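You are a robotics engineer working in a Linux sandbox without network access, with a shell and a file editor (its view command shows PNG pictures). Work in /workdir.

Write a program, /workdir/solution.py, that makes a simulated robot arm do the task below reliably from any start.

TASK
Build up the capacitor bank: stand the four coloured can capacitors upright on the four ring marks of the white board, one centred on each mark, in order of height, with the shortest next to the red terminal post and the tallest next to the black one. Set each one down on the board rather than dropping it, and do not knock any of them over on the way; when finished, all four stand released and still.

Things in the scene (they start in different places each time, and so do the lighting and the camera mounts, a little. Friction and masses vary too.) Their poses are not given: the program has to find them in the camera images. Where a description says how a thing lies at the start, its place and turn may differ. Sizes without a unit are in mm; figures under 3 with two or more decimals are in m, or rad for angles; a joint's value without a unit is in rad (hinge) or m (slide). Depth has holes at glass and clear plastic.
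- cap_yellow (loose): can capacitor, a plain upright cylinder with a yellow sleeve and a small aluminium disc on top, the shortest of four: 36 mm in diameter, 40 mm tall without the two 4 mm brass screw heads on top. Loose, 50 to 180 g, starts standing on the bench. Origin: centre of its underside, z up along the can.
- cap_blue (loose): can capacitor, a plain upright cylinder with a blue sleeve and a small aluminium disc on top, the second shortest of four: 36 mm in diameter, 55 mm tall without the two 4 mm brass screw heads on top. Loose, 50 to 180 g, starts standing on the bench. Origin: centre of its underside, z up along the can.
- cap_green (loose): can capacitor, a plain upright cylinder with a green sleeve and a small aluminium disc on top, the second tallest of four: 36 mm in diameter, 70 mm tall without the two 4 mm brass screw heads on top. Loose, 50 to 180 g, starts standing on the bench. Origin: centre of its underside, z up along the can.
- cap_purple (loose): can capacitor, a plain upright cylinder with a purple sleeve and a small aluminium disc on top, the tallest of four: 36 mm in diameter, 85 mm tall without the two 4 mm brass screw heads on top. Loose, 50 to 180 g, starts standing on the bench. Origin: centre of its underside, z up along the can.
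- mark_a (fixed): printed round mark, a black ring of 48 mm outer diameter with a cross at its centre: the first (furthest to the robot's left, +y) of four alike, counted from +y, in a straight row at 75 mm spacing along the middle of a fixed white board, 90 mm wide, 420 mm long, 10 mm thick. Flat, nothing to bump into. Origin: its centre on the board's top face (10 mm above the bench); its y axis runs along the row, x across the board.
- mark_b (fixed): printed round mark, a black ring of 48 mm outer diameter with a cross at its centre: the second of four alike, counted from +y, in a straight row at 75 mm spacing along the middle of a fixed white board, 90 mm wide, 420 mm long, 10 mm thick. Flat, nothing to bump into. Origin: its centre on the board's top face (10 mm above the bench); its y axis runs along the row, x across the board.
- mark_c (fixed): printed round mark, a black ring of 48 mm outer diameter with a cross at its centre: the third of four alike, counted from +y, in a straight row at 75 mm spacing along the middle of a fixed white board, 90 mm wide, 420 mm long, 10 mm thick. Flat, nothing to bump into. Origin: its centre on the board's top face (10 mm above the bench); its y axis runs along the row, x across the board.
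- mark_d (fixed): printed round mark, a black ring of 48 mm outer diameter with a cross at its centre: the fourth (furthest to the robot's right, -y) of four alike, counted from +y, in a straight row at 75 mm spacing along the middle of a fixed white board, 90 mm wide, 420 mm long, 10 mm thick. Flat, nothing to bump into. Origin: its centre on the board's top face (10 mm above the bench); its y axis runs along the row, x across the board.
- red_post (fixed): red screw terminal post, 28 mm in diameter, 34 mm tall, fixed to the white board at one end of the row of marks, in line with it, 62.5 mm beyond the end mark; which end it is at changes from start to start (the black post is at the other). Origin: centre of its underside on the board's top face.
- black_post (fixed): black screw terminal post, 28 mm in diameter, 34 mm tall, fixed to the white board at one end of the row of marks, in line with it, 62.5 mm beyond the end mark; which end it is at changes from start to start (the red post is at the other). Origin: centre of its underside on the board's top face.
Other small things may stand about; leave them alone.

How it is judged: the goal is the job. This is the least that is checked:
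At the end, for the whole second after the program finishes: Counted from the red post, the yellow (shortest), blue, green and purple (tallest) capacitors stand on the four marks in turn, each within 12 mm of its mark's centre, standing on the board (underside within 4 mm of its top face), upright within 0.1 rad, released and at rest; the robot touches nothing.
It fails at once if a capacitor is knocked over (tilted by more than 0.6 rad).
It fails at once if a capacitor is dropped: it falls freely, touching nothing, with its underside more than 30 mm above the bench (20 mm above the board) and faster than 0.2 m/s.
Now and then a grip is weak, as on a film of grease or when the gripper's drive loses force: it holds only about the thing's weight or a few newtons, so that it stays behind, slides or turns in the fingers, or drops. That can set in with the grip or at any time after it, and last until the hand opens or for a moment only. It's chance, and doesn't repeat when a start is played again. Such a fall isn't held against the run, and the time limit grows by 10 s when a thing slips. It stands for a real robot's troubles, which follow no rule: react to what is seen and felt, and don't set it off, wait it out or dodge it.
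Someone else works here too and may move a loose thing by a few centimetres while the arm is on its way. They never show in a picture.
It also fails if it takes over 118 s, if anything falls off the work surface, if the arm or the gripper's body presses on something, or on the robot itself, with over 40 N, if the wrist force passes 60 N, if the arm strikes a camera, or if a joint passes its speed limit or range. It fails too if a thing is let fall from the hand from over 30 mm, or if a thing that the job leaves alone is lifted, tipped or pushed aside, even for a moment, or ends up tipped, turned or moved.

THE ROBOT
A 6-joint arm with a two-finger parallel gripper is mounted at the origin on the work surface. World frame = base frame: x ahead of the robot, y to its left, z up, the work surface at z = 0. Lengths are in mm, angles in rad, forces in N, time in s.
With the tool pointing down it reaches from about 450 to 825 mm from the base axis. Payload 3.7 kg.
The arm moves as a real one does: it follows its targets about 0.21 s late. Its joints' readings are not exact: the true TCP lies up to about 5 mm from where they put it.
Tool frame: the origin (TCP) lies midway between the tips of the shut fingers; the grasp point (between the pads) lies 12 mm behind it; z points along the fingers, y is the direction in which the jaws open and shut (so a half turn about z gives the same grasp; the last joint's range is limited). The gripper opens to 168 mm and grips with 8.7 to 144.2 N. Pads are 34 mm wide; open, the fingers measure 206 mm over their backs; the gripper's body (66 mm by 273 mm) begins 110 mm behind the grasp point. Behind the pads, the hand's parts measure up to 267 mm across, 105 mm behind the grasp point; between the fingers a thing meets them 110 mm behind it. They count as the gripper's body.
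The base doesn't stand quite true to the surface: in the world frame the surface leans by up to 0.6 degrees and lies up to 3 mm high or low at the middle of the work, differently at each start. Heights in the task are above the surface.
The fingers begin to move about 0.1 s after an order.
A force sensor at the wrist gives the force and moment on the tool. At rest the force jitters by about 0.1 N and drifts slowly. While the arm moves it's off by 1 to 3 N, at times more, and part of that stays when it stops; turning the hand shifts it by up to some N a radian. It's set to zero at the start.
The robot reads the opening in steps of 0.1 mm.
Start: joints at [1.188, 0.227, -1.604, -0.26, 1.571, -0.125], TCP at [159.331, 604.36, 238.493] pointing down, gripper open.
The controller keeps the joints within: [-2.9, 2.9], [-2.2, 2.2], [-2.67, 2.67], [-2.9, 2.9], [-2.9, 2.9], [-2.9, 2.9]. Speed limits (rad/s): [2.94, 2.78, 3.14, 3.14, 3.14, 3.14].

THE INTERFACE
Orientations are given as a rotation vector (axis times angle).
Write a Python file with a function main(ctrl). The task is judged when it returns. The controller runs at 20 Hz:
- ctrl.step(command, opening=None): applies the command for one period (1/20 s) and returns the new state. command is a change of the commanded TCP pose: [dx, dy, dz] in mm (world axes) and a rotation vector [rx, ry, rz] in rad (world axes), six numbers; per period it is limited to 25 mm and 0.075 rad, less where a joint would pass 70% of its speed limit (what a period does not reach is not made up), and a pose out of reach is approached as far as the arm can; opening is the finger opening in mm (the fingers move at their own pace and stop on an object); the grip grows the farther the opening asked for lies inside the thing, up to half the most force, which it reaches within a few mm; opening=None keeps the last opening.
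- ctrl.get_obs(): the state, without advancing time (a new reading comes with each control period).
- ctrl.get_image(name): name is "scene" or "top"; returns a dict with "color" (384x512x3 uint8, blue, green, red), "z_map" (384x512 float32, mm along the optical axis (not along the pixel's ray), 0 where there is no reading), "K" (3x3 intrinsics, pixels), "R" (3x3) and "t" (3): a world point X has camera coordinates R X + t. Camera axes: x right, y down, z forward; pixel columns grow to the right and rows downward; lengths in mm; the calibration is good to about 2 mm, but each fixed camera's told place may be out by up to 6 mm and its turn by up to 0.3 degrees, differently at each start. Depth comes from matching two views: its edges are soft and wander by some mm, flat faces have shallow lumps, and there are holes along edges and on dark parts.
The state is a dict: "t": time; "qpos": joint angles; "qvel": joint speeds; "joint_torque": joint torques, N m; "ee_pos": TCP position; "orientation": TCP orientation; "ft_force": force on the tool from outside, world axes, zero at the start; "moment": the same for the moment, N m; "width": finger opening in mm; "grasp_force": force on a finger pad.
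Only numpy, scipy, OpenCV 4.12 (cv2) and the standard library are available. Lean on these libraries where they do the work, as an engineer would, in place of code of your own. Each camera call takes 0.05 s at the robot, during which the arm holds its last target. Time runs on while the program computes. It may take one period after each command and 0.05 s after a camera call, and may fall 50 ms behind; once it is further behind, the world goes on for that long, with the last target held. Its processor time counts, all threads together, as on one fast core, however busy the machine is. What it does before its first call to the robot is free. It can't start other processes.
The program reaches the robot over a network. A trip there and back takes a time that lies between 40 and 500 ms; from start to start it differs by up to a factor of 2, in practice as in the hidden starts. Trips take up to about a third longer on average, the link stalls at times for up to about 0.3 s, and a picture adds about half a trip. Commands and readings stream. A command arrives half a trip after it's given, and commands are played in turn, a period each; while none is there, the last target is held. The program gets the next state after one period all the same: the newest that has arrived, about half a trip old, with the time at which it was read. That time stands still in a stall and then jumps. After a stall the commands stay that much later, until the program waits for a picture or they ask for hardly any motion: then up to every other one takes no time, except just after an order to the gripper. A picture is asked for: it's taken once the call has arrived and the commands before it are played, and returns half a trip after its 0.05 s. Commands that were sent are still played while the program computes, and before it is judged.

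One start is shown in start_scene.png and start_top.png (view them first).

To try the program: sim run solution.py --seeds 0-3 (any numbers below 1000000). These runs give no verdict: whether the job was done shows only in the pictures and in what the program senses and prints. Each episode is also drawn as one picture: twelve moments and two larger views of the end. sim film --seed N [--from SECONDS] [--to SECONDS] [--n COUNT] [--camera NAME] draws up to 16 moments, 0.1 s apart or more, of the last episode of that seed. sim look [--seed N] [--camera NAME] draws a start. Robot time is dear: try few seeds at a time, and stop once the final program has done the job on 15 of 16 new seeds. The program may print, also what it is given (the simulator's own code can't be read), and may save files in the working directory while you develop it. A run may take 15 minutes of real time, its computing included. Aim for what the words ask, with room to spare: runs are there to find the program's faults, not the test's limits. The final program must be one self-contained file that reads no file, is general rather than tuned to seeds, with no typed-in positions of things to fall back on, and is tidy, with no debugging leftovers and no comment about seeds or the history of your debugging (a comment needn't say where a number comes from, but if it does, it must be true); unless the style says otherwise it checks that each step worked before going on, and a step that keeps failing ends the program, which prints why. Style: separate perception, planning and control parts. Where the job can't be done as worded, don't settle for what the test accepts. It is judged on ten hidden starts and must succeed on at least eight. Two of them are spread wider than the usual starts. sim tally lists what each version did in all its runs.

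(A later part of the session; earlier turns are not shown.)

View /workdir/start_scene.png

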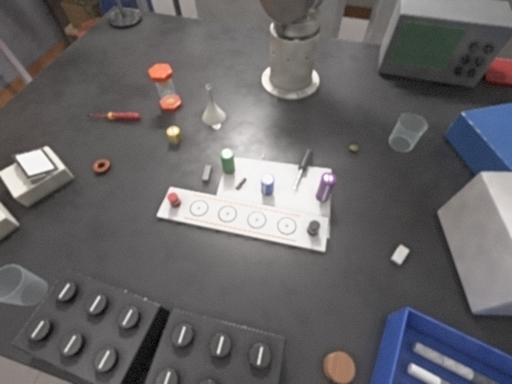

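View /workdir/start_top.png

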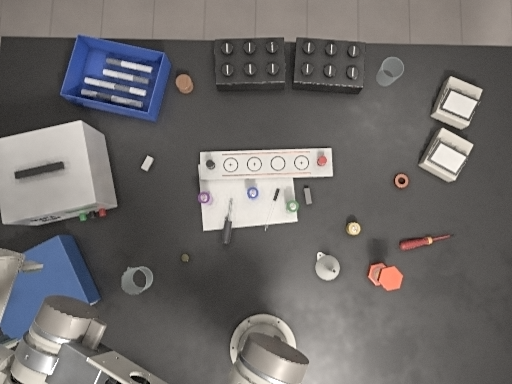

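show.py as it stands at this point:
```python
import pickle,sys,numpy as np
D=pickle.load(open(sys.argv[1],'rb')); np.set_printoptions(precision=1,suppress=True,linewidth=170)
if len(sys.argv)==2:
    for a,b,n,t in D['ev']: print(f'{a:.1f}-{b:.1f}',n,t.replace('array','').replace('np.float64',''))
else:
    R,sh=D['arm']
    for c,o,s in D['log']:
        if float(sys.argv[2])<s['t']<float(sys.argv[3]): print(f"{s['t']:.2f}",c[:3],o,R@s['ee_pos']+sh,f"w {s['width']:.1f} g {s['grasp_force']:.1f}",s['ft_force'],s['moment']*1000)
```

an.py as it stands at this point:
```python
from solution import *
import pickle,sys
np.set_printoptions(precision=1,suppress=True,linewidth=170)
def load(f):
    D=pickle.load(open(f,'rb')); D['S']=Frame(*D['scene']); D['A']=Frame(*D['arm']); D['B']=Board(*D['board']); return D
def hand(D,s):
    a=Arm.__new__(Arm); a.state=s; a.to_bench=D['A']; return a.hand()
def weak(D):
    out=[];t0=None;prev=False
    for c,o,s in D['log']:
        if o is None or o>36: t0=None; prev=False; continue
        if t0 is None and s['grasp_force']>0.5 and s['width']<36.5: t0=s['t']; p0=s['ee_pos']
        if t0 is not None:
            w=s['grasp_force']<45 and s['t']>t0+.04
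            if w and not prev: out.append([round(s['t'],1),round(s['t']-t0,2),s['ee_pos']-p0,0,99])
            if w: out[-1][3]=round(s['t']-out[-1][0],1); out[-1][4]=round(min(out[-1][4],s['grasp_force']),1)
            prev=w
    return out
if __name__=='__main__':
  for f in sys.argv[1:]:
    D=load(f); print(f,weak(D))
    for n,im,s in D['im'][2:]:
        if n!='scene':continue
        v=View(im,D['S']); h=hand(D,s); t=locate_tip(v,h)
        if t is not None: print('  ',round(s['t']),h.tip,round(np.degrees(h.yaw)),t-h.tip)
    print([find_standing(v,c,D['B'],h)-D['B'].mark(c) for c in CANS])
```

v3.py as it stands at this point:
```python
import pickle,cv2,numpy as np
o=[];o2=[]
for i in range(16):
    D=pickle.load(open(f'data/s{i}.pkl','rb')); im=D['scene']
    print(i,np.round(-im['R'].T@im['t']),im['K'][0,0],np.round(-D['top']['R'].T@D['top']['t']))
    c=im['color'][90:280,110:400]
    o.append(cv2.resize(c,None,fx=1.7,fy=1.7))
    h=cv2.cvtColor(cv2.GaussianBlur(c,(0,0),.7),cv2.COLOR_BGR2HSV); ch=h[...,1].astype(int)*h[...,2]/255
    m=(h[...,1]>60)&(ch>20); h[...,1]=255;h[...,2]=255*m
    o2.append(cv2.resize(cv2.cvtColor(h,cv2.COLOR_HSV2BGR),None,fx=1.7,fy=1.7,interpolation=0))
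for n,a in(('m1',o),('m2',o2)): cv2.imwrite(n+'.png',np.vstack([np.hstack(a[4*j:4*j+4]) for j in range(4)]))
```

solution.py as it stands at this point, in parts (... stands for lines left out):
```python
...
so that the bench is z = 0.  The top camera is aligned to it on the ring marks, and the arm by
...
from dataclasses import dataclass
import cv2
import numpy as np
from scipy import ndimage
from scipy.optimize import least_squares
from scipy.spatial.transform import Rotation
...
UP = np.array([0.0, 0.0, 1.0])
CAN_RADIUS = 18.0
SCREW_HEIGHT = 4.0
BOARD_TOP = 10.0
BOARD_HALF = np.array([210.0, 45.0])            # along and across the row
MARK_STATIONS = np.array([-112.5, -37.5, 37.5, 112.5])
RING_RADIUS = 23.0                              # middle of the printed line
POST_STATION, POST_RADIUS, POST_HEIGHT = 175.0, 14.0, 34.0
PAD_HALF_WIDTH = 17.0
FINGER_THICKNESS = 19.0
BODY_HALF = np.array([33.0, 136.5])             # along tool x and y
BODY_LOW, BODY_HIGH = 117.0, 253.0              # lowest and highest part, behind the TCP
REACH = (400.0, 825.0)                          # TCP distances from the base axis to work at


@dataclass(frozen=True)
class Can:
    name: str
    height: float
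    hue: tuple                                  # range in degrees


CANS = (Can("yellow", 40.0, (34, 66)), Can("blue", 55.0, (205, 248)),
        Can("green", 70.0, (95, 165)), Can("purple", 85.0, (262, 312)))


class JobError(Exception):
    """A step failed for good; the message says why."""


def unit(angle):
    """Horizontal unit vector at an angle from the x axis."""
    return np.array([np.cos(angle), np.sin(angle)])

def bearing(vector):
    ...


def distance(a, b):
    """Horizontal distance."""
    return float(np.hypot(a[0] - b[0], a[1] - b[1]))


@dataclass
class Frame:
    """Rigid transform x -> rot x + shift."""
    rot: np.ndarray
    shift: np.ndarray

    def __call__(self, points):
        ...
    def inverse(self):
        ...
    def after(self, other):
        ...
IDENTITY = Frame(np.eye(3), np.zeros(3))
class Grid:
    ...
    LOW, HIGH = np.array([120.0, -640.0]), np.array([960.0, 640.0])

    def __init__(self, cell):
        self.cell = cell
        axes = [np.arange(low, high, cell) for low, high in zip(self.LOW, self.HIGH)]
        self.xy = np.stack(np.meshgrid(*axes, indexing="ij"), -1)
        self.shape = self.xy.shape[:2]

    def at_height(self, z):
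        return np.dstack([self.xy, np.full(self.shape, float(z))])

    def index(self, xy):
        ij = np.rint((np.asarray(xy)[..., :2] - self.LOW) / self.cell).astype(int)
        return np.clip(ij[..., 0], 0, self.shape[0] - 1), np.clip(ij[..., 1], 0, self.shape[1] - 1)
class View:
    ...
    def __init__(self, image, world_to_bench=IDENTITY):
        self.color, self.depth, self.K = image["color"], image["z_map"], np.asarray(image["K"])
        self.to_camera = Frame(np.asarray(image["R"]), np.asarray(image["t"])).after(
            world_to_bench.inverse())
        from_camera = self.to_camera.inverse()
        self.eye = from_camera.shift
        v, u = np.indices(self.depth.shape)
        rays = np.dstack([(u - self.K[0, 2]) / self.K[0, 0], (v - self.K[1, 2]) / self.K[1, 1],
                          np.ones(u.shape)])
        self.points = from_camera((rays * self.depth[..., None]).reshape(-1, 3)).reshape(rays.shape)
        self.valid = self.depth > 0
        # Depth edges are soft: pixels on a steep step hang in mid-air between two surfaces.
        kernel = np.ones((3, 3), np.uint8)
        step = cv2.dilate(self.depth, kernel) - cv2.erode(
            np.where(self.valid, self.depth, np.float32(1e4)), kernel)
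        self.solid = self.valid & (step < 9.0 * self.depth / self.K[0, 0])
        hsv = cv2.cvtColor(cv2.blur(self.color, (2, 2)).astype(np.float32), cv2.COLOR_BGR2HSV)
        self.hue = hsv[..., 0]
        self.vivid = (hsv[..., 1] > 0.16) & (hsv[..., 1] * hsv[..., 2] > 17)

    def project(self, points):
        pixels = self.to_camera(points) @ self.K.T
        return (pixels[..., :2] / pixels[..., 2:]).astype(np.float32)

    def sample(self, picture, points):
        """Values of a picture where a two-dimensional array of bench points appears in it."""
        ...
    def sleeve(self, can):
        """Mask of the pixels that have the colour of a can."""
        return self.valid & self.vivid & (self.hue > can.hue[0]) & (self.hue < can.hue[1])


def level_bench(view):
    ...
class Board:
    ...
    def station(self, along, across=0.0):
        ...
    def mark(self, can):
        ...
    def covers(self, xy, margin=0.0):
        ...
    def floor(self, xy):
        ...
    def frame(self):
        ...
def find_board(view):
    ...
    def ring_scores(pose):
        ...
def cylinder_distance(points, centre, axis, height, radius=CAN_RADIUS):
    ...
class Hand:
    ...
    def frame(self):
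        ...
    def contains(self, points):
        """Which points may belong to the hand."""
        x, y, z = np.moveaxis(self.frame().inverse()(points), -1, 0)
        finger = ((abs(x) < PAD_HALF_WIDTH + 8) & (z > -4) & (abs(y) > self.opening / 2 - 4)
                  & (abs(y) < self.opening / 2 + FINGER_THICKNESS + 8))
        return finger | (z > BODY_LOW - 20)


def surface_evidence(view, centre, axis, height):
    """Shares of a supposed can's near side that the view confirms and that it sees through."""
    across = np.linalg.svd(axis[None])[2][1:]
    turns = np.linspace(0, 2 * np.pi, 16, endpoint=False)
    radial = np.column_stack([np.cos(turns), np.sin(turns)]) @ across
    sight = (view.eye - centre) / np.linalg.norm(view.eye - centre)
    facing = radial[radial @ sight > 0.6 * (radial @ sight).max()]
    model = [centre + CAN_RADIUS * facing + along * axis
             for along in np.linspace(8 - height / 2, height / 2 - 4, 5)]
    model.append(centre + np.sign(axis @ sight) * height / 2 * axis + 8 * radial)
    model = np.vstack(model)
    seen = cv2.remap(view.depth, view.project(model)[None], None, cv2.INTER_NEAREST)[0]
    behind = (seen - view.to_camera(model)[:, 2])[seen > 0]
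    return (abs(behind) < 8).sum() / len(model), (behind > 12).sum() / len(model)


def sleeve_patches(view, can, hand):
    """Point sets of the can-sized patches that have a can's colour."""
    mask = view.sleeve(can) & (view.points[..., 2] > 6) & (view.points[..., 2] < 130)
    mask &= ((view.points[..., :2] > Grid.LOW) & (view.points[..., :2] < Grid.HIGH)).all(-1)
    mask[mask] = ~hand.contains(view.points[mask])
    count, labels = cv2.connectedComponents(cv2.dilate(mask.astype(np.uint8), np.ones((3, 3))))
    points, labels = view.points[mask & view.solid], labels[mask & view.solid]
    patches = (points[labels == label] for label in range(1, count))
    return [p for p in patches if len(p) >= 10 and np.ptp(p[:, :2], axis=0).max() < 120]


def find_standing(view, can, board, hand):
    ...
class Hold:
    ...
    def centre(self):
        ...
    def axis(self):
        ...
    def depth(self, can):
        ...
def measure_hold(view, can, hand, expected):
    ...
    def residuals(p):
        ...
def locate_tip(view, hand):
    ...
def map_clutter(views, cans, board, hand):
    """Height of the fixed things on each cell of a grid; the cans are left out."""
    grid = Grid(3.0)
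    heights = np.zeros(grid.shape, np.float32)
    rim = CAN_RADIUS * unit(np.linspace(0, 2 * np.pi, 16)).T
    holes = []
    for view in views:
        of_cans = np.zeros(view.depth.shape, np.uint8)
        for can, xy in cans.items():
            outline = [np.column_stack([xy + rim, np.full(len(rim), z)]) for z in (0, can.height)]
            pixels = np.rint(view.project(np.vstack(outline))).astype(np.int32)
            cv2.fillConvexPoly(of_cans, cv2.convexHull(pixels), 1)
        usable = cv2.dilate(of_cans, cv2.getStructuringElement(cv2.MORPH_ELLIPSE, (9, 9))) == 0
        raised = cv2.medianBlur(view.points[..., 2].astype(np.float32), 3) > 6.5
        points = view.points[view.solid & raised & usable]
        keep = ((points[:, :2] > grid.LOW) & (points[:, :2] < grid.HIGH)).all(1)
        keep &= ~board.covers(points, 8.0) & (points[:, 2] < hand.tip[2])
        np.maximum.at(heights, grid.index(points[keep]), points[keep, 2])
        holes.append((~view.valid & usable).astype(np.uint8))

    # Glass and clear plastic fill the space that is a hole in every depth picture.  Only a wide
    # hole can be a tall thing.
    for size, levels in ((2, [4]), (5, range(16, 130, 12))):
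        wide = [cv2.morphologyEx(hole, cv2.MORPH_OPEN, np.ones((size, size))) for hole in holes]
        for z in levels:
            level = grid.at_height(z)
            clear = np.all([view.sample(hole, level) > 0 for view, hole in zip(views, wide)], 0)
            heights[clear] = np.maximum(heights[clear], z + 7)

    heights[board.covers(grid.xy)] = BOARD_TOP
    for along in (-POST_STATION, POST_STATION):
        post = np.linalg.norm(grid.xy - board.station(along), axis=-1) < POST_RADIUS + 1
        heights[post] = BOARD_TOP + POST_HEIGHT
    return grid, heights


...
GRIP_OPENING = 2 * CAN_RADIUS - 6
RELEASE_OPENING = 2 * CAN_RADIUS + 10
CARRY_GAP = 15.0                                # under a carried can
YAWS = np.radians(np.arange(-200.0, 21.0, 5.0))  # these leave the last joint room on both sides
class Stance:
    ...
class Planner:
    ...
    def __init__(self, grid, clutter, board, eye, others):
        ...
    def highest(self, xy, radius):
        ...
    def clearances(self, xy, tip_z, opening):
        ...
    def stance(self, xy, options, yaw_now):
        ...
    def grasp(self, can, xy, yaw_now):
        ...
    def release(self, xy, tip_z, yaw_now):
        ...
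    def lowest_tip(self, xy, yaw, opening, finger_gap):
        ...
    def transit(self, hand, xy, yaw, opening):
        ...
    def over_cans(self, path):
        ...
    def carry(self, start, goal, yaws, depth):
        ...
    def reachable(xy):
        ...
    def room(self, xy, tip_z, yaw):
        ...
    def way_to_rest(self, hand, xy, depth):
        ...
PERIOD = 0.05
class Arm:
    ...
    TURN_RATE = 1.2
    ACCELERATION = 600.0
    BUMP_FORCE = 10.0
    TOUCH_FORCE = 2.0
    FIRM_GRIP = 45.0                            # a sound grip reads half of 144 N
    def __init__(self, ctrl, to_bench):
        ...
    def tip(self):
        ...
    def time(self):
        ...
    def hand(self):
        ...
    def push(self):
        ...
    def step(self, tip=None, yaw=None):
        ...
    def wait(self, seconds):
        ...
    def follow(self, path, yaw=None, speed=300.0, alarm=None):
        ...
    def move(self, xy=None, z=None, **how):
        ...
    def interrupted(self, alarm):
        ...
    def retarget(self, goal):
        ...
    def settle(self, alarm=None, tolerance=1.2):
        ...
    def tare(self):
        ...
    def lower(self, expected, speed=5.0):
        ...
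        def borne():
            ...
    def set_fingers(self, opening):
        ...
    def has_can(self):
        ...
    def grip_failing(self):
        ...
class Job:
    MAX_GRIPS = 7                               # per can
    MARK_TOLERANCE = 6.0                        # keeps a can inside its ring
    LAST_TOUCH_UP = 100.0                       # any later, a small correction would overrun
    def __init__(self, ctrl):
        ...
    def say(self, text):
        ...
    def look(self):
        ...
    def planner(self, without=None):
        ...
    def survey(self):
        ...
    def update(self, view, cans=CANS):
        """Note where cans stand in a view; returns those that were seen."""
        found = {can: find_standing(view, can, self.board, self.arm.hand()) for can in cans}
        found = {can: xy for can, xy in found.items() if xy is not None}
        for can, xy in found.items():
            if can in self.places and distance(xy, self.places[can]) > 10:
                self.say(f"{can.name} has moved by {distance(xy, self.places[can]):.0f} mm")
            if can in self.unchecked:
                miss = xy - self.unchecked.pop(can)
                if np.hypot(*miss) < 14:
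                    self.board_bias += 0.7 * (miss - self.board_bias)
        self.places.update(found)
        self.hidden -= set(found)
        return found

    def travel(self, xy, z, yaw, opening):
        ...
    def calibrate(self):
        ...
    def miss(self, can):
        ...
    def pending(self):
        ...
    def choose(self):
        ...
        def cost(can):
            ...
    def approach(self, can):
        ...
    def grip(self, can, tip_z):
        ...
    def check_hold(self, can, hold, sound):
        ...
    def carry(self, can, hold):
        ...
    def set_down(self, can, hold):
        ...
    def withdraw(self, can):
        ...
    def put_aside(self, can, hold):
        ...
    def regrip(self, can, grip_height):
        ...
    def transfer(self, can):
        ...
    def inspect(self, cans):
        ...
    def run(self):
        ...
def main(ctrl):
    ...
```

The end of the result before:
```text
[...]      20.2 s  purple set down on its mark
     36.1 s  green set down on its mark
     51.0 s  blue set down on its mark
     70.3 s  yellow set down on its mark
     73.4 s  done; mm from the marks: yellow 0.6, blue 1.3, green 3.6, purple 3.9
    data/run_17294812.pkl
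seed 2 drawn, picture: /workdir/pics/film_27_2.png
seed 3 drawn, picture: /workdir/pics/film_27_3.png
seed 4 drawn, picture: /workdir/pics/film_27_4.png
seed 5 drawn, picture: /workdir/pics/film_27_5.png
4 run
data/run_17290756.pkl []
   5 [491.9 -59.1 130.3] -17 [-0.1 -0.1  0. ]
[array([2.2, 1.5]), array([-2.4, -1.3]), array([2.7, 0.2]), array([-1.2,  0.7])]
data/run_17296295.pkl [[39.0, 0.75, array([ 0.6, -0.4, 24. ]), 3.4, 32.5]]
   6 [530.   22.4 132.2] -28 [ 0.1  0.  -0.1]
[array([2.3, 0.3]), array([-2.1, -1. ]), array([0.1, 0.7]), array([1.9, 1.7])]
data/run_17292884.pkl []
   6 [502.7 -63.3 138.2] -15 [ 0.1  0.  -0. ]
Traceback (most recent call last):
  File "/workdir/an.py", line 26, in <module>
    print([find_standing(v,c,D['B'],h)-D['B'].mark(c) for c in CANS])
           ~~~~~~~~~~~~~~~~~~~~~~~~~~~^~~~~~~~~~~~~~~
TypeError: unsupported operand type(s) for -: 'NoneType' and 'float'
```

```bash
cd /workdir; python3 show.py data/run_17292884.pkl | cut -c1-170; cat > grid.py <<'E'
from an import *
D=load(sys.argv[1]); t0,t1=float(sys.argv[2]),float(sys.argv[3]); out=[]
for n,im,s in D['im']:
    if n=='scene' and t0<=s['t']<=t1:
        v=View(im,D['S']); c=v.project(hand(D,s).tip*[1,1,0] if len(sys.argv)<5 else np.append(D['B'].centre,30)).astype(int); x0,y0=np.clip(c-[80,60],0,[352,264])
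        I=v.color.copy(); J=I//3
        for k,can in enumerate(CANS): J[v.sleeve(can)]=[(0,255,255),(255,0,0),(0,255,0),(255,0,255)][k]
        J[~v.solid]//=2
        I=np.vstack([cv2.resize(A[y0:y0+120,x0:x0+160],None,fx=4,fy=4,interpolation=cv2.INTER_CUBIC if A is I else 0) for A in(I,J)]); cv2.putText(I,f"{s['t']:.1f}",(5,20),0,.7,(0,0,255),2); out.append(I)
while len(out)%3: out.append(out[0]*0)
cv2.imwrite('m1.png',np.vstack([np.hstack(out[i:i+3]) for i in range(0,len(out),3)]))
E
python3 grid.py data/run_17292884.pkl 59 70 b
```

View /workdir/m1.png

```text
0.3-0.4 update {'yellow': ([497. ,  79.5]), 'blue': ([427. , 164.4]), 'green': ([ 454.5, -125. ]), 'purple': ([ 360.7, -236.2])}
0.4-0.4 update {}
6.0-6.1 update {'yellow': ([497. ,  79.7]), 'blue': ([426.4, 163.4])}
8.4-8.4 update {'yellow': ([497.2,  79.2]), 'blue': ([427.7, 163.5]), 'green': ([ 455.9, -125.4])}
6.2-8.4 approach green [ 455.9 -125.4] Stance(tip_z=(18.0), yaw=(-1.5707963267948966), opening=66.0, clearance=(17.532413960769645))
10.4-10.4 update {'green': ([ 454. , -125.8])}
8.4-10.9 grip side 2.0 drop -16.4 tilt 0.00
10.9-10.9 release [594.1 -66.5] Stance(tip_z=(28.607287535687448), yaw=(-0.9599310885968813), opening=46.0, clearance=(40.0))
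10.9-10.9 carry bottom 25 len 152
11.9-12.0 update {'yellow': ([497.5,  79.3]), 'blue': ([427.2, 162.9])}
12.0-12.0 measure_hold green exp side 2.0 drop -16.4 tilt 0.00 -> None tip [ 455.5 -125.2   43.2] F 72 w 35.0
12.0-12.0 release [594.1 -66.5] Stance(tip_z=(28.607287535687448), yaw=(-0.9599310885968813), opening=46.0, clearance=(40.0))
12.0-12.0 carry bottom 25 len 152
13.3-13.3 update {'yellow': ([497.1,  80.2]), 'blue': ([426.8, 163.8])}
13.3-13.3 measure_hold green exp side 2.0 drop -16.4 tilt 0.00 -> None tip [ 496.4 -108.2   44.4] F 72 w 35.0
13.3-13.3 release [594.1 -66.5] Stance(tip_z=(28.607287535687448), yaw=(-0.9599310885968813), opening=46.0, clearance=(40.0))
13.3-13.3 carry bottom 25 len 108
15.2-15.2 update {'yellow': ([496.1,  80.4]), 'blue': ([427.3, 162.9])}
15.2-15.2 measure_hold green exp side 2.0 drop -16.4 tilt 0.00 -> None tip [595.7 -65.5  44.5] F 72 w 35.0
15.2-17.5 lower True at 1.2 from expected
17.8-18.8 withdraw 
21.4-21.4 update {'yellow': ([497.3,  79.5]), 'blue': ([427.1, 162.7]), 'green': ([595.8, -65.3]), 'purple': ([ 360. , -235.7])}
18.9-21.4 approach yellow [497.3  79.5] Stance(tip_z=(12.0), yaw=(-1.3962634015954636), opening=66.0, clearance=(21.559090353126713))
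23.2-23.2 update {'yellow': ([497. ,  80.6])}
21.4-23.8 grip side 0.3 drop -7.4 tilt 0.00
23.8-23.8 release [ 531.2 -202.7] Stance(tip_z=(22.60710652792326), yaw=(-0.8726646259971648), opening=46.0, clearance=(25.03101684146393))
23.8-23.8 carry bottom 25 len 295
24.8-24.8 update {'blue': ([427.2, 164. ]), 'green': ([595.3, -64.4]), 'purple': ([ 360.8, -235.2])}
24.8-24.8 measure_hold yellow exp side 0.3 drop -7.4 tilt 0.00 -> side -2.0 drop -8.0 tilt -0.03 tip [497.   79.6  37.3] F 72 w 35.0
24.8-24.8 release [ 531.2 -202.7] Stance(tip_z=(22.60710652792326), yaw=(-0.8726646259971648), opening=46.0, clearance=(25.03101684146393))
24.8-24.8 carry bottom 25 len 295
26.7-26.7 update {'blue': ([427.1, 162.9])}
26.7-26.7 measure_hold yellow exp side 0.3 drop -7.4 tilt 0.00 -> side -0.5 drop -7.2 tilt -0.01 tip [537.6 -19.1  38.1] F 72 w 35.0
26.8-26.8 release [ 531.2 -202.7] Stance(tip_z=(22.60710652792326), yaw=(-0.8726646259971648), opening=46.0, clearance=(25.03101684146393))
26.8-26.8 carry bottom 25 len 184
29.3-29.3 update {'blue': ([427. , 162.7]), 'green': ([594. , -63.8])}
29.3-29.3 measure_hold yellow exp side 0.3 drop -7.4 tilt 0.00 -> side -2.4 drop -6.4 tilt -0.00 tip [ 530.4 -202.9   38.2] F 72 w 35.0
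29.3-31.6 lower True at 0.7 from expected
32.0-32.8 withdraw 
35.7-35.8 update {'yellow': ([ 534.1, -201.5]), 'blue': ([427.1, 161.9]), 'green': ([595.3, -64.1]), 'purple': ([ 360.8, -235.6])}
32.9-35.8 approach purple [ 360.8 -235.6] Stance(tip_z=(33.0), yaw=(-0.9599310885968813), opening=66.0, clearance=(40.0))
37.8-37.8 update {}
35.8-38.3 grip side 0.1 drop -8.9 tilt 0.00
38.3-38.3 release [625.6   1.5] Stance(tip_z=(43.583879265228376), yaw=(-1.0471975511965976), opening=46.0, clearance=(19.949370246277184))
38.3-38.3 carry bottom 25 len 374
39.3-39.3 update {'yellow': ([ 532.9, -201.9]), 'blue': ([427.1, 163.1]), 'green': ([595.4, -63.8])}
39.3-39.3 measure_hold purple exp side 0.1 drop -8.9 tilt 0.00 -> side -0.6 drop -8.4 tilt -0.02 tip [ 360.3 -235.2   58.1] F 72 w 35.0
39.3-39.3 release [625.6   1.5] Stance(tip_z=(43.583879265228376), yaw=(-1.0471975511965976), opening=46.0, clearance=(19.949370246277184))
39.3-39.3 carry bottom 25 len 374
42.5-42.5 update {'yellow': ([ 534.3, -202.2]), 'blue': ([427.1, 163.9])}
42.5-42.5 measure_hold purple exp side 0.1 drop -8.9 tilt 0.00 -> None tip [529.3 -37.1  59.4] F 72 w 35.0
42.5-42.5 release [625.6   1.5] Stance(tip_z=(43.583879265228376), yaw=(-1.0471975511965976), opening=46.0, clearance=(19.949370246277184))
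42.5-42.5 carry bottom 25 len 120
44.4-44.4 update {'blue': ([427.6, 163.9])}
44.4-44.5 measure_hold purple exp side 0.1 drop -8.9 tilt 0.00 -> None tip [622.5   0.4  59.6] F 72 w 35.0
44.5-46.6 lower True at 1.8 from expected
46.9-47.9 withdraw 
51.1-51.1 update {'yellow': ([ 533.4, -203.3]), 'blue': ([426.8, 163.6]), 'purple': ([621.4,   1.7])}
47.9-51.1 approach blue [426.8 163.6] Stance(tip_z=(28.0), yaw=(-1.8325957145940461), opening=66.0, clearance=(19.57866827549151))
52.6-52.6 update {'blue': ([427.6, 164.4])}
51.1-53.2 grip side -0.5 drop 1.1 tilt 0.00
53.2-53.2 release [ 562.6 -134.6] Stance(tip_z=(38.61878271453312), yaw=(-0.9599310885968813), opening=46.0, clearance=(27.66297088874998))
53.2-53.2 carry bottom 25 len 343
54.2-54.2 update {'yellow': ([ 533.9, -201.2]), 'purple': ([621.1,   2.2])}
54.2-54.2 measure_hold blue exp side -0.5 drop 1.1 tilt 0.00 -> side -0.6 drop -0.4 tilt 0.01 tip [426.4 163.8  53.2] F 72 w 35.0
54.2-54.2 release [ 562.6 -134.6] Stance(tip_z=(38.61878271453312), yaw=(-0.9599310885968813), opening=46.0, clearance=(25.94224157969684))
54.2-54.2 carry bottom 25 len 343
57.1-57.1 update {'yellow': ([ 534.1, -202.4]), 'purple': ([621.3,   2.5])}
57.1-57.1 measure_hold blue exp side -0.5 drop 1.1 tilt 0.00 -> side -1.9 drop 2.1 tilt 0.02 tip [532.2 -25.3  54.2] F 72 w 35.0
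57.2-57.2 release [ 562.6 -134.6] Stance(tip_z=(38.61878271453312), yaw=(-0.9599310885968813), opening=46.0, clearance=(27.66297088874998))
57.2-57.2 carry bottom 25 len 114
59.1-59.1 update {'purple': ([621.2,   2.3])}
59.1-59.1 measure_hold blue exp side -0.5 drop 1.1 tilt 0.00 -> side -3.2 drop 3.4 tilt -0.04 tip [ 562.1 -135.7   54.3] F 72 w 35.0
59.1-61.3 lower True at 1.4 from expected
61.6-62.6 withdraw 
65.1-65.1 update {'yellow': ([ 534. , -201.9]), 'blue': ([ 564.2, -133. ]), 'purple': ([621.5,   2.3])}
67.9-67.9 update {'yellow': ([ 532.6, -201.7]), 'blue': ([ 563.1, -133.5]), 'purple': ([621.1,   3. ])}
68.1-68.1 update {'green': ([598.3, -67.7])}
```

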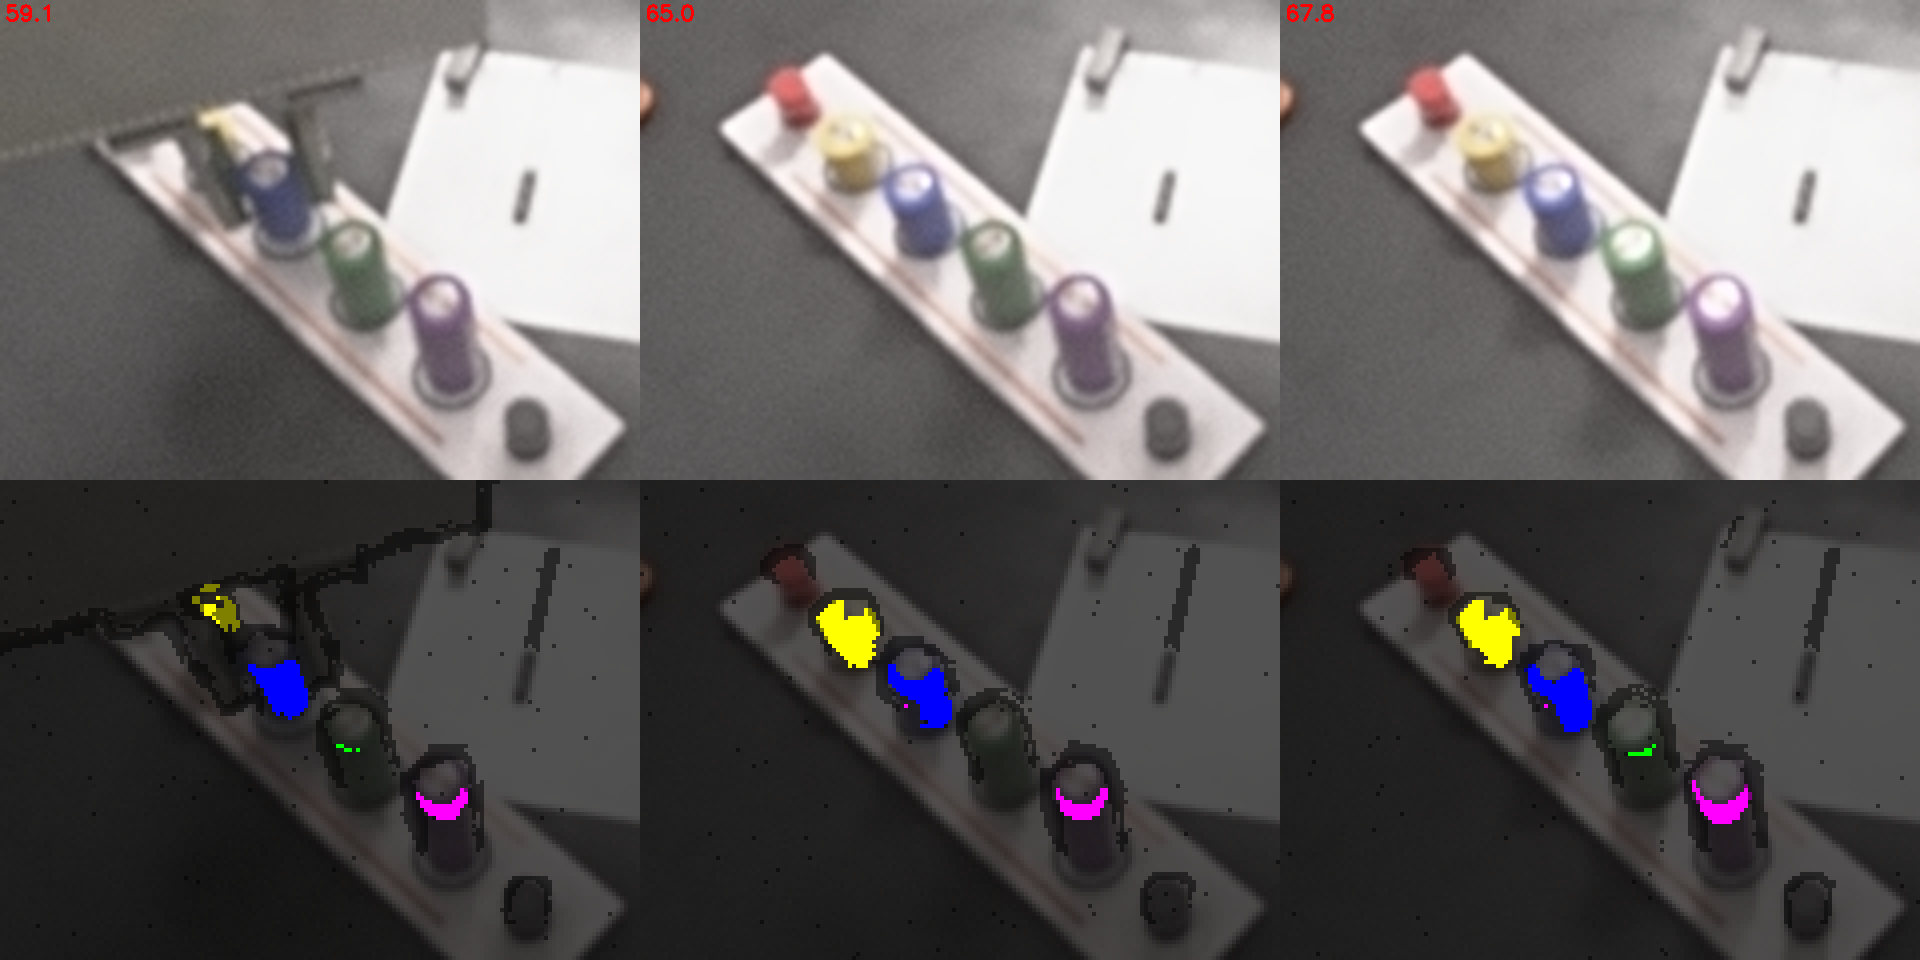

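```bash
cd /workdir; cat > col.py <<'E'
from an import *
import glob
def hsvof(v):
    c=cv2.GaussianBlur(v.color,(0,0),1.0).astype(np.float32)
    ground=v.solid&(abs(v.points[...,2])<4)
    g=np.median(c[ground]/c[ground].mean(1,keepdims=True).clip(1),0)
    return cv2.cvtColor((c/g).astype(np.float32),cv2.COLOR_BGR2HSV),g
for f in sorted(glob.glob('data/run*')):
    D=load(f); print(f)
    ims=[x for x in D['im'] if x[0]=='scene']
    for k in (0,-1):
        v=View(ims[k][1],D['S']); H,g=hsvof(v); line=str(np.round(g*100))
        for c in CANS:
            xy=D['B'].mark(c) if k else find_standing(v,c,D['B'],hand(D,ims[k][2])); P=v.points; fl=10*(k!=0)
            m=v.solid&(np.linalg.norm(P[...,:2]-xy,axis=-1)<23)&(P[...,2]>fl+8)&(P[...,2]<fl+c.height-3)
            h=H[m]; line+=f" | {c.name[0]} h{np.percentile(h[:,0],[15,85]).round()} s{np.median(h[:,1]):.2f} c{np.percentile(h[:,1]*h[:,2],[25,50]).round()}"
        m=v.solid&(abs(v.points[...,2])<12)&(abs(v.points[...,1])<350)&(abs(v.points[...,0]-530)<200); h=H[m]
        print(line,'| bg',np.percentile(h[:,1]*h[:,2],[50,90]))
E
python3 col.py
```

```text
data/run_16939669.pkl
[ 99.  99. 101.] | y h[43. 44.] s0.38 c[49. 58.] | b h[227. 229.] s0.61 c[53. 59.] | g h[119. 125.] s0.24 c[19. 25.] | p h[283. 285.] s0.46 c[28. 33.] | bg [0.9 3.9]
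[ 99.  99. 101.] | y h[41. 45.] s0.32 c[36. 47.] | b h[232. 236.] s0.29 c[24. 30.] | g h[109. 122.] s0.17 c[13. 15.] | p h[284. 288.] s0.24 c[17. 20.] | bg [0.8 2.3]
data/run_16994703.pkl
[100. 100. 100.] | y h[41. 45.] s0.34 c[46. 58.] | b h[229. 237.] s0.41 c[40. 51.] | g h[120. 128.] s0.27 c[15. 24.] | p h[282. 284.] s0.50 c[39. 51.] | bg [1. 5.]
[100. 100. 100.] | y h[41. 47.] s0.32 c[43. 56.] | b h[231. 240.] s0.24 c[21. 32.] | g h[109. 120.] s0.19 c[18. 23.] | p h[282. 289.] s0.31 c[26. 37.] | bg [1. 5.]
data/run_17002807.pkl
[ 99. 100. 101.] | y h[44. 45.] s0.45 c[49. 56.] | b h[231. 234.] s0.31 c[26. 33.] | g h[117. 127.] s0.33 c[23. 37.] | p h[287. 299.] s0.16 c[16. 22.] | bg [1.5 4.2]
[ 99. 100. 101.] | y h[42. 46.] s0.34 c[38. 50.] | b h[231. 236.] s0.28 c[22. 37.] | g h[ 94. 121.] s0.15 c[13. 19.] | p h[284. 293.] s0.24 c[19. 29.] | bg [1.3 4. ]
data/run_17059318.pkl
[ 99. 100. 101.] | y h[42. 45.] s0.29 c[30. 41.] | b h[230. 232.] s0.29 c[27. 33.] | g h[124. 127.] s0.26 c[18. 24.] | p h[281. 284.] s0.26 c[18. 22.] | bg [1.3 5.5]
[ 99. 100. 101.] | y h[42. 45.] s0.25 c[26. 37.] | b h[231. 234.] s0.19 c[17. 22.] | g h[ 92. 111.] s0.13 c[11. 13.] | p h[286. 305.] s0.12 c[10. 13.] | bg [1.1 5. ]
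data/run_17060955.pkl
[ 99.  99. 102.] | y h[48. 51.] s0.36 c[65. 81.] | b h[228. 229.] s0.53 c[71. 86.] | g h[126. 127.] s0.40 c[38. 48.] | p h[283. 284.] s0.46 c[48. 59.] | bg [1.3 4.3]
[ 99.  99. 102.] | y h[45. 50.] s0.33 c[62. 70.] | b h[230. 232.] s0.30 c[39. 55.] | g h[120. 123.] s0.24 c[30. 36.] | p h[283. 284.] s0.34 c[41. 51.] | bg [0.9 4. ]
data/run_17117051.pkl
[100. 100. 100.] | y h[45. 48.] s0.27 c[41. 52.] | b h[230. 232.] s0.41 c[32. 41.] | g h[121. 124.] s0.18 c[19. 24.] | p h[284. 286.] s0.43 c[34. 40.] | bg [1.  5.8]
[100. 100. 100.] | y h[43. 46.] s0.35 c[52. 64.] | b h[231. 236.] s0.32 c[34. 47.] | g h[113. 123.] s0.24 c[22. 29.] | p h[283. 288.] s0.33 c[30. 40.] | bg [0.8 4.5]
data/run_17290756.pkl
[ 99.  99. 102.] | y h[46. 49.] s0.34 c[54. 67.] | b h[227. 228.] s0.58 c[60. 70.] | g h[122. 125.] s0.30 c[34. 41.] | p h[284. 285.] s0.50 c[55. 63.] | bg [0.8 4.1]
[ 99.  99. 102.] | y h[44. 51.] s0.33 c[42. 60.] | b h[229. 231.] s0.45 c[63. 77.] | g h[120. 127.] s0.33 c[33. 44.] | p h[283. 285.] s0.42 c[39. 53.] | bg [0.8 4. ]
data/run_17292884.pkl
[ 99.  99. 102.] | y h[42. 50.] s0.22 c[31. 41.] | b h[231. 233.] s0.27 c[27. 36.] | g h[116. 122.] s0.18 c[16. 20.] | p h[284. 290.] s0.30 c[20. 26.] | bg [1.  4.7]
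[ 99.  99. 102.] | y h[37. 45.] s0.28 c[34. 45.] | b h[235. 247.] s0.22 c[23. 30.] | g h[ 94. 110.] s0.11 c[10. 12.] | p h[289. 303.] s0.13 c[11. 14.] | bg [0.9 5.1]
data/run_17294812.pkl
[ 99.  99. 101.] | y h[43. 47.] s0.38 c[32. 44.] | b h[228. 232.] s0.40 c[41. 51.] | g h[117. 126.] s0.35 c[21. 28.] | p h[288. 301.] s0.20 c[20. 25.] | bg [1.1 4.6]
[ 99.  99. 101.] | y h[40. 48.] s0.34 c[44. 62.] | b h[232. 239.] s0.23 c[22. 32.] | g h[112. 123.] s0.22 c[17. 23.] | p h[285. 307.] s0.14 c[13. 16.] | bg [0.9 3.6]
data/run_17296295.pkl
[ 98. 100. 102.] | y h[46. 51.] s0.37 c[62. 76.] | b h[226. 228.] s0.61 c[80. 97.] | g h[124. 127.] s0.38 c[33. 44.] | p h[283. 285.] s0.35 c[46. 58.] | bg [0.9 5.1]
[ 98. 100. 102.] | y h[46. 50.] s0.42 c[75. 90.] | b h[229. 233.] s0.42 c[46. 71.] | g h[115. 121.] s0.24 c[30. 35.] | p h[284. 292.] s0.25 c[24. 35.] | bg [0.8 5.1]
```

```bash
cd /workdir; python3 - <<'E'
s=open('solution.py').read()
def rep(a,b):
    global s
    assert s.count(a)==1,(s.count(a),a); s=s.replace(a,b)
def between(a,b,new):
    global s
    i=s.index(a); j=s.index(b,i); s=s[:i]+new+s[j:]
between("    hue: tuple","class JobError",'''    hue: tuple                                  # range in degrees
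    chroma: float                               # least spread between the colour channels


CANS = (Can("yellow", 40.0, (33, 66), 15), Can("blue", 55.0, (205, 252), 11),
        Can("green", 70.0, (80, 165), 7), Can("purple", 85.0, (264, 322), 7))


''')
between("        hsv = cv2.cvtColor(cv2.blur","    def project",'''        # The bench is grey, which gives the white balance.
        bench = self.color[::4, ::4][abs(self.points[::4, ::4, 2]) < 15] + 1.0
        tint = np.median(bench / bench.mean(1, keepdims=True), 0).astype(np.float32)
        hsv = cv2.cvtColor(cv2.GaussianBlur(self.color / tint, (0, 0), 0.9), cv2.COLOR_BGR2HSV)
        self.hue, self.chroma = hsv[..., 0], hsv[..., 1] * hsv[..., 2]

''')
rep("return self.valid & self.vivid & (self.hue > can.hue[0]) & (self.hue < can.hue[1])",
    "return (self.valid & (self.chroma > can.chroma) & (self.hue > can.hue[0])\n                & (self.hue < can.hue[1]))")
between("def sleeve_patches","@dataclass\nclass Hold",'''def sleeve_patches(view, can, board, hand, last_place):
    """Point sets of the can-sized patches that have a can's colour."""
    mask = view.sleeve(can)
    points = view.points[mask]
    keep = ((points[:, 2] > 6 + BOARD_TOP * board.covers(points, 5.0)) & (points[:, 2] < 130)
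            & Grid.covers(points) & ~hand.contains(points))
    if last_place is not None:
        keep &= np.linalg.norm(points[:, :2] - last_place, axis=1) < 150
    mask[mask] = keep
    count, labels = cv2.connectedComponents(cv2.dilate(mask.astype(np.uint8), np.ones((3, 3))))
    points, labels = view.points[mask & view.solid], labels[mask & view.solid]
    patches = (points[labels == label] for label in range(1, count))
    return [p for p in patches if len(p) >= 10 and np.ptp(p[:, :2], axis=0).max() < 120]


def find_standing(view, can, board, hand, last_place=None):
    """Where a can stands upright on the bench or the board, or None.  The colour tells which can
    it is; the place comes from fitting a cylinder of its size to the depth."""
    best, best_score = None, 0.0
    cloud = view.points[view.solid & (view.points[..., 2] > 7) & (view.points[..., 2] < 110)]
    for patch in sleeve_patches(view, can, board, hand, last_place):
        xy = np.median(patch, 0)[:2]
        xy = xy + 0.5 * CAN_RADIUS * unit(bearing(xy - view.eye[:2]))
        floor = board.floor(xy)
        near = cloud[np.linalg.norm(cloud[:, :2] - xy, axis=1) < 50]
        near = near[(near[:, 2] > 7 + BOARD_TOP * board.covers(near, 5.0))
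                    & (near[:, 2] < floor + can.height + 7) & ~hand.contains(near)]
        for margin in (10, 6):
            own = near[np.linalg.norm(near[:, :2] - xy, axis=1) < CAN_RADIUS + margin]
            if len(own) < 25:
                break
            xy = least_squares(
                lambda p: cylinder_distance(own, np.append(p, floor + can.height / 2), UP,
                                            can.height),
                xy, loss="cauchy", f_scale=2.0, max_nfev=15).x
        else:
            centre = np.append(xy, floor + can.height / 2)
            explained = abs(cylinder_distance(patch, centre, UP, can.height)) < 5
            coloured = explained.sum() / len(own)
            confirmed, refuted = surface_evidence(view, centre, can.height)
            score = coloured + confirmed - 2 * refuted
            if (explained.mean() > 0.7 and coloured > 0.15 and confirmed > 0.3 and refuted < 0.15
                    and score > best_score):
                best, best_score = xy, score
    return best


''')
between("def surface_evidence","    seen = cv2.remap",'''def surface_evidence(view, centre, height):
    """Shares of a supposed can's top and near side that the view confirms and sees through."""
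    turns = bearing(view.eye - centre) + np.linspace(-np.pi, np.pi, 16, endpoint=False)
    radial = np.column_stack([unit(turns).T, np.zeros(len(turns))])
    side = [centre + CAN_RADIUS * radial[6:11] + z * UP
            for z in np.linspace(8 - height / 2, height / 2 - 4, 5)]
    model = np.vstack(side + [centre + height / 2 * UP + 8 * radial])
''')
rep('''    def at_height(self, z):''','''    @classmethod
    def covers(cls, points):
        return ((points[..., :2] > cls.LOW) & (points[..., :2] < cls.HIGH)).all(-1)

    def at_height(self, z):''')
rep('''        keep = ((points[:, :2] > grid.LOW) & (points[:, :2] < grid.HIGH)).all(1)
        keep &= ~board.covers(points, 8.0) & (points[:, 2] < hand.tip[2])
''','''        keep = grid.covers(points) & ~board.covers(points, 8.0) & (points[:, 2] < hand.tip[2])
''')
rep("found = {can: find_standing(view, can, self.board, self.arm.hand()) for can in cans}","hand = self.arm.hand()\n        found = {can: find_standing(view, can, self.board, hand, self.places.get(can)) for can in cans}")
rep("self.board_bias += 0.7 *","self.board_bias += 0.5 *")
open('solution.py','w').write(s)
E
cat > t3.py <<'E'
from an import *
import glob,time
# all-candidate search (no prior) on every logged image; report misses and jumps
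for f in sorted(glob.glob('data/run*')):
    D=load(f); rows={c:'' for c in CANS}; last={}; ms=[]
    for n,im,s in D['im']:
        if n!='scene':continue
        t=time.time();v=View(im,D['S']); h=hand(D,s)
        for c in CANS:
            xy=find_standing(v,c,D['B'],h)
            held=s['width']<37 and c in last and (distance(last[c],h.tip)<15 or rows[c][-1]=='h')
            if held: rows[c]+='h' if xy is None or distance(xy,h.tip)<15 else 'X'; continue
            if xy is None: rows[c]+='_' if c in last and distance(last[c],h.tip)<15 else '.'; continue
            d=distance(xy,last.get(c,xy)); last[c]=xy
            rows[c]+='M' if d>9 and distance(xy,D['B'].mark(c))<9 else (str(int(d)) if d<9 else 'J')
        ms.append(time.time()-t)
    print(f[9:17],' '.join(rows.values()),round(np.mean(ms),3))
E
python3 t3.py; python3 - <<'E'
from an import *
for i in range(16):
    D=pickle.load(open(f'data/s{i}.pkl','rb')); h=Hand(np.array([159,604,238.]),0,168)
    F={n:level_bench(View(D[n])) for n in D}; B={n:find_board(View(D[n],F[n])) for n in D}
    F['top']=B['scene'].frame().after(B['top'].frame().inverse()).after(F['top'])
    r=[[find_standing(View(D[n],F[n]),c,B['scene'],h) for n in('scene','top')] for c in CANS]
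    print(i,[('noS' if a is None else 'noT' if b is None else round(distance(a,b),1)) for a,b in r])
E
```

```text
16939669 0.10hhhM001110110111100 0....221001.2....11hhhM 000000.00hhhM1100000001 00000000001100hhhM00000 0.044
16994703 0J01hX.M100001101110000 0.10111100..11hhhM11110 001000.11hhhM110.100121 0.001101000....1110hhhM 0.046
17002807 01.......1121112...0011hhhM 0.1.02110011100012hhhM00012 0011000111.30hhhM0010001000 0.01h100hhhM000.10000000000 0.035
17059318 0J11hhM1111001000000010100 0.002122hhhM11101021100010 01....1001010h110hhhM01001 0.1.00...11010.0111.10hhhM 0.034
17060955 0011hhhM01100000000001000000122 0.....20100.00000100012..01hhhM 02211110111.01h100h100hhhM100.0 011100001hhhM00000000010.1011.1 0.039
17117051 011110111hhhM00000010100121 01100000101110hhhM000110221 0000hhhM00..0010.1010101100 0..0...1111.1011.11h312hhhM 0.045
17290756 0J021001210101XJ.M10000 0001010010000111001hhhM 0122hhhM1000200..010..1 0.010..01hhhM001.101..1 0.045
17292884 000000111hhhM101.1201.01 01111010.1100210001hhhM1 0.11hhhM00011000.0000110 0.......10..0_hhhM010000 0.038
17294812 010111010J3J01110000hhhM 0......10000.02hhhM11011 0111210000hhhM0100000000 0..00hhhM021000000100001 0.045
17296295 0J1211.01hhhM100100JM110.0 00110201011.12h00hhhM100.0 010010.220000111001000hhhM 0.10hhhM000000110000000000 0.047
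0 [2.1, 6.4, 'noT', 'noT']
1 [3.1, 12.7, 'noT', 6.9]
2 [10.0, 9.4, 'noT', 'noS']
3 [4.4, 1.5, 'noT', 8.7]
4 [2.3, 'noT', 'noT', 7.3]
5 [4.7, 2.1, 'noT', 'noT']
6 [5.6, 3.2, 1.7, 'noT']
7 ['noT', 0.7, 1.7, 0.4]
8 [3.0, 'noT', 'noT', 5.8]
9 [4.1, 'noT', 2.9, 'noT']
10 [6.7, 'noT', 'noT', 11.8]
11 [1.2, 'noT', 'noT', 6.2]
12 [3.8, 'noT', 5.3, 'noT']
13 [7.0, 2.5, 4.3, 2.4]
14 [7.2, 'noT', 8.4, 2.8]
15 [5.7, 'noT', 4.1, 'noT']
```

```bash
cd /workdir; cat > t4.py <<'E'
import re
src=open('solution.py').read().replace("            score = coloured +","            print('     ',can.name,xy.round(),len(patch),len(own),'expl %.2f col %.2f conf %.2f ref %.2f'%(explained.mean(),coloured,confirmed,refuted))\n            score = coloured +")
from an import *
exec(src)
for i in (0,2,10):
    D=pickle.load(open(f'data/s{i}.pkl','rb')); h=Hand(np.array([159,604,238.]),0,168)
    F={n:level_bench(View(D[n])) for n in D}; B={n:find_board(View(D[n],F[n])) for n in D}
    F['top']=B['scene'].frame().after(B['top'].frame().inverse()).after(F['top'])
    for n in D:
        print(i,n)
        for c in CANS: find_standing(View(D[n],F[n]),c,B['scene'],h)
for f,ks in(('17294812',(8,9,10)),('17290756',(14,15))):
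    D=load(f'data/run_{f}.pkl'); ims=[x for x in D['im'] if x[0]=='scene']
    for k in ks: print(f,k); find_standing(View(ims[k][1],D['S']),CANS[0],D['B'],hand(D,ims[k][2]))
E
python3 t4.py
```

```text
0 top
      yellow [459.  68.] 161 162 expl 0.91 col 0.91 conf 0.73 ref 0.05
      yellow [265. 258.] 32 51 expl 0.59 col 0.37 conf 0.20 ref 0.73
      blue [571. 377.] 143 120 expl 0.82 col 0.97 conf 0.85 ref 0.02
      green [526. -74.] 79 78 expl 0.84 col 0.85 conf 0.44 ref 0.32
      green [385. 577.] 66 66 expl 0.71 col 0.71 conf 0.22 ref 0.22
      purple [ 328. -289.] 120 101 expl 0.76 col 0.90 conf 0.63 ref 0.17
0 scene
      yellow [251. 254.] 21 49 expl 0.67 col 0.29 conf 0.17 ref 0.78
      yellow [457.  67.] 180 175 expl 0.99 col 1.02 conf 0.95 ref 0.00
      blue [572. 371.] 254 321 expl 0.98 col 0.77 conf 1.00 ref 0.00
      blue [601. 528.] 72 325 expl 0.00 col 0.00 conf 0.49 ref 0.00
      blue [626. 533.] 349 383 expl 0.44 col 0.40 conf 0.63 ref 0.00
      blue [763. 406.] 49 175 expl 0.80 col 0.22 conf 0.17 ref 0.73
      green [526. -64.] 244 240 expl 0.97 col 0.99 conf 0.95 ref 0.02
      purple [ 331. -290.] 251 264 expl 0.96 col 0.91 conf 0.93 ref 0.05
2 top
      yellow [499.  93.] 111 118 expl 0.89 col 0.84 conf 0.76 ref 0.02
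      yellow [267. 269.] 25 25 expl 0.68 col 0.68 conf 0.15 ref 0.76
      blue [370. 286.] 121 113 expl 0.80 col 0.86 conf 0.76 ref 0.07
      green [425. -53.] 88 74 expl 0.76 col 0.91 conf 0.44 ref 0.32
      green [386. 573.] 49 70 expl 0.59 col 0.41 conf 0.32 ref 0.24
      purple [ 374. -308.] 126 107 expl 0.78 col 0.92 conf 0.59 ref 0.24
2 scene
      yellow [254. 260.] 16 40 expl 0.56 col 0.23 conf 0.10 ref 0.80
      yellow [ 624. -526.] 375 204 expl 0.32 col 0.59 conf 0.61 ref 0.00
      yellow [490.  98.] 182 176 expl 0.97 col 1.00 conf 1.00 ref 0.00
      yellow [ 770. -558.] 375 245 expl 0.42 col 0.64 conf 0.61 ref 0.00
      blue [361. 289.] 241 228 expl 0.97 col 1.02 conf 1.00 ref 0.00
      green [420. -57.] 247 235 expl 0.97 col 1.02 conf 0.98 ref 0.02
10 top
      yellow [505.  86.] 129 127 expl 0.94 col 0.95 conf 0.78 ref 0.02
      yellow [250. 249.] 43 53 expl 0.63 col 0.51 conf 0.12 ref 0.78
      blue [ 472. -299.] 103 87 expl 0.75 col 0.89 conf 0.66 ref 0.20
      green [389. 578.] 75 79 expl 0.72 col 0.68 conf 0.34 ref 0.32
      green [357. 315.] 93 91 expl 0.78 col 0.80 conf 0.66 ref 0.22
      purple [ 481. -142.] 99 87 expl 0.78 col 0.89 conf 0.41 ref 0.15
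10 scene
      yellow [254. 258.] 50 46 expl 0.60 col 0.65 conf 0.15 ref 0.78
      yellow [500.  81.] 203 198 expl 0.99 col 1.02 conf 1.00 ref 0.00
      blue [ 465. -304.] 243 226 expl 0.95 col 1.02 conf 0.98 ref 0.00
      blue [616. 537.] 15 343 expl 0.00 col 0.00 conf 0.46 ref 0.00
      blue [630. 539.] 571 421 expl 0.39 col 0.53 conf 0.59 ref 0.00
      green [350. 317.] 278 283 expl 1.00 col 0.98 conf 1.00 ref 0.00
      purple [ 469. -142.] 290 283 expl 0.96 col 0.99 conf 1.00 ref 0.00
17294812 8
      yellow [ 600. -517.] 45 204 expl 0.89 col 0.20 conf 0.63 ref 0.00
      yellow [ 663. -552.] 50 223 expl 0.72 col 0.16 conf 0.68 ref 0.00
      yellow [ 752. -549.] 35 226 expl 0.91 col 0.14 conf 0.61 ref 0.00
      yellow [476. 291.] 211 201 expl 0.97 col 1.02 conf 0.85 ref 0.00
17294812 9
      yellow [ 630. -533.] 348 221 expl 0.34 col 0.54 conf 0.66 ref 0.00
      yellow [ 748. -549.] 101 231 expl 0.79 col 0.35 conf 0.63 ref 0.00
17294812 10
      yellow [ 626. -532.] 309 215 expl 0.26 col 0.37 conf 0.63 ref 0.00
      yellow [ 751. -549.] 102 238 expl 0.89 col 0.38 conf 0.61 ref 0.00
      yellow [476. 289.] 26 25 expl 1.00 col 1.04 conf 0.22 ref 0.00
17290756 14
      yellow [507.  91.] 171 28 expl 0.14 col 0.86 conf 0.22 ref 0.24
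      yellow [ 781. -562.] 179 235 expl 0.73 col 0.55 conf 0.61 ref 0.00
17290756 15
      yellow [256. 262.] 21 46 expl 0.71 col 0.33 conf 0.10 ref 0.78
      yellow [ 586. -505.] 37 200 expl 0.89 col 0.17 conf 0.76 ref 0.00
      yellow [ 631. -531.] 16 189 expl 1.00 col 0.08 conf 0.63 ref 0.00
      yellow [562.  32.] 205 34 expl 0.12 col 0.71 conf 0.20 ref 0.27
      yellow [ 779. -562.] 193 237 expl 0.69 col 0.57 conf 0.73 ref 0.00
```

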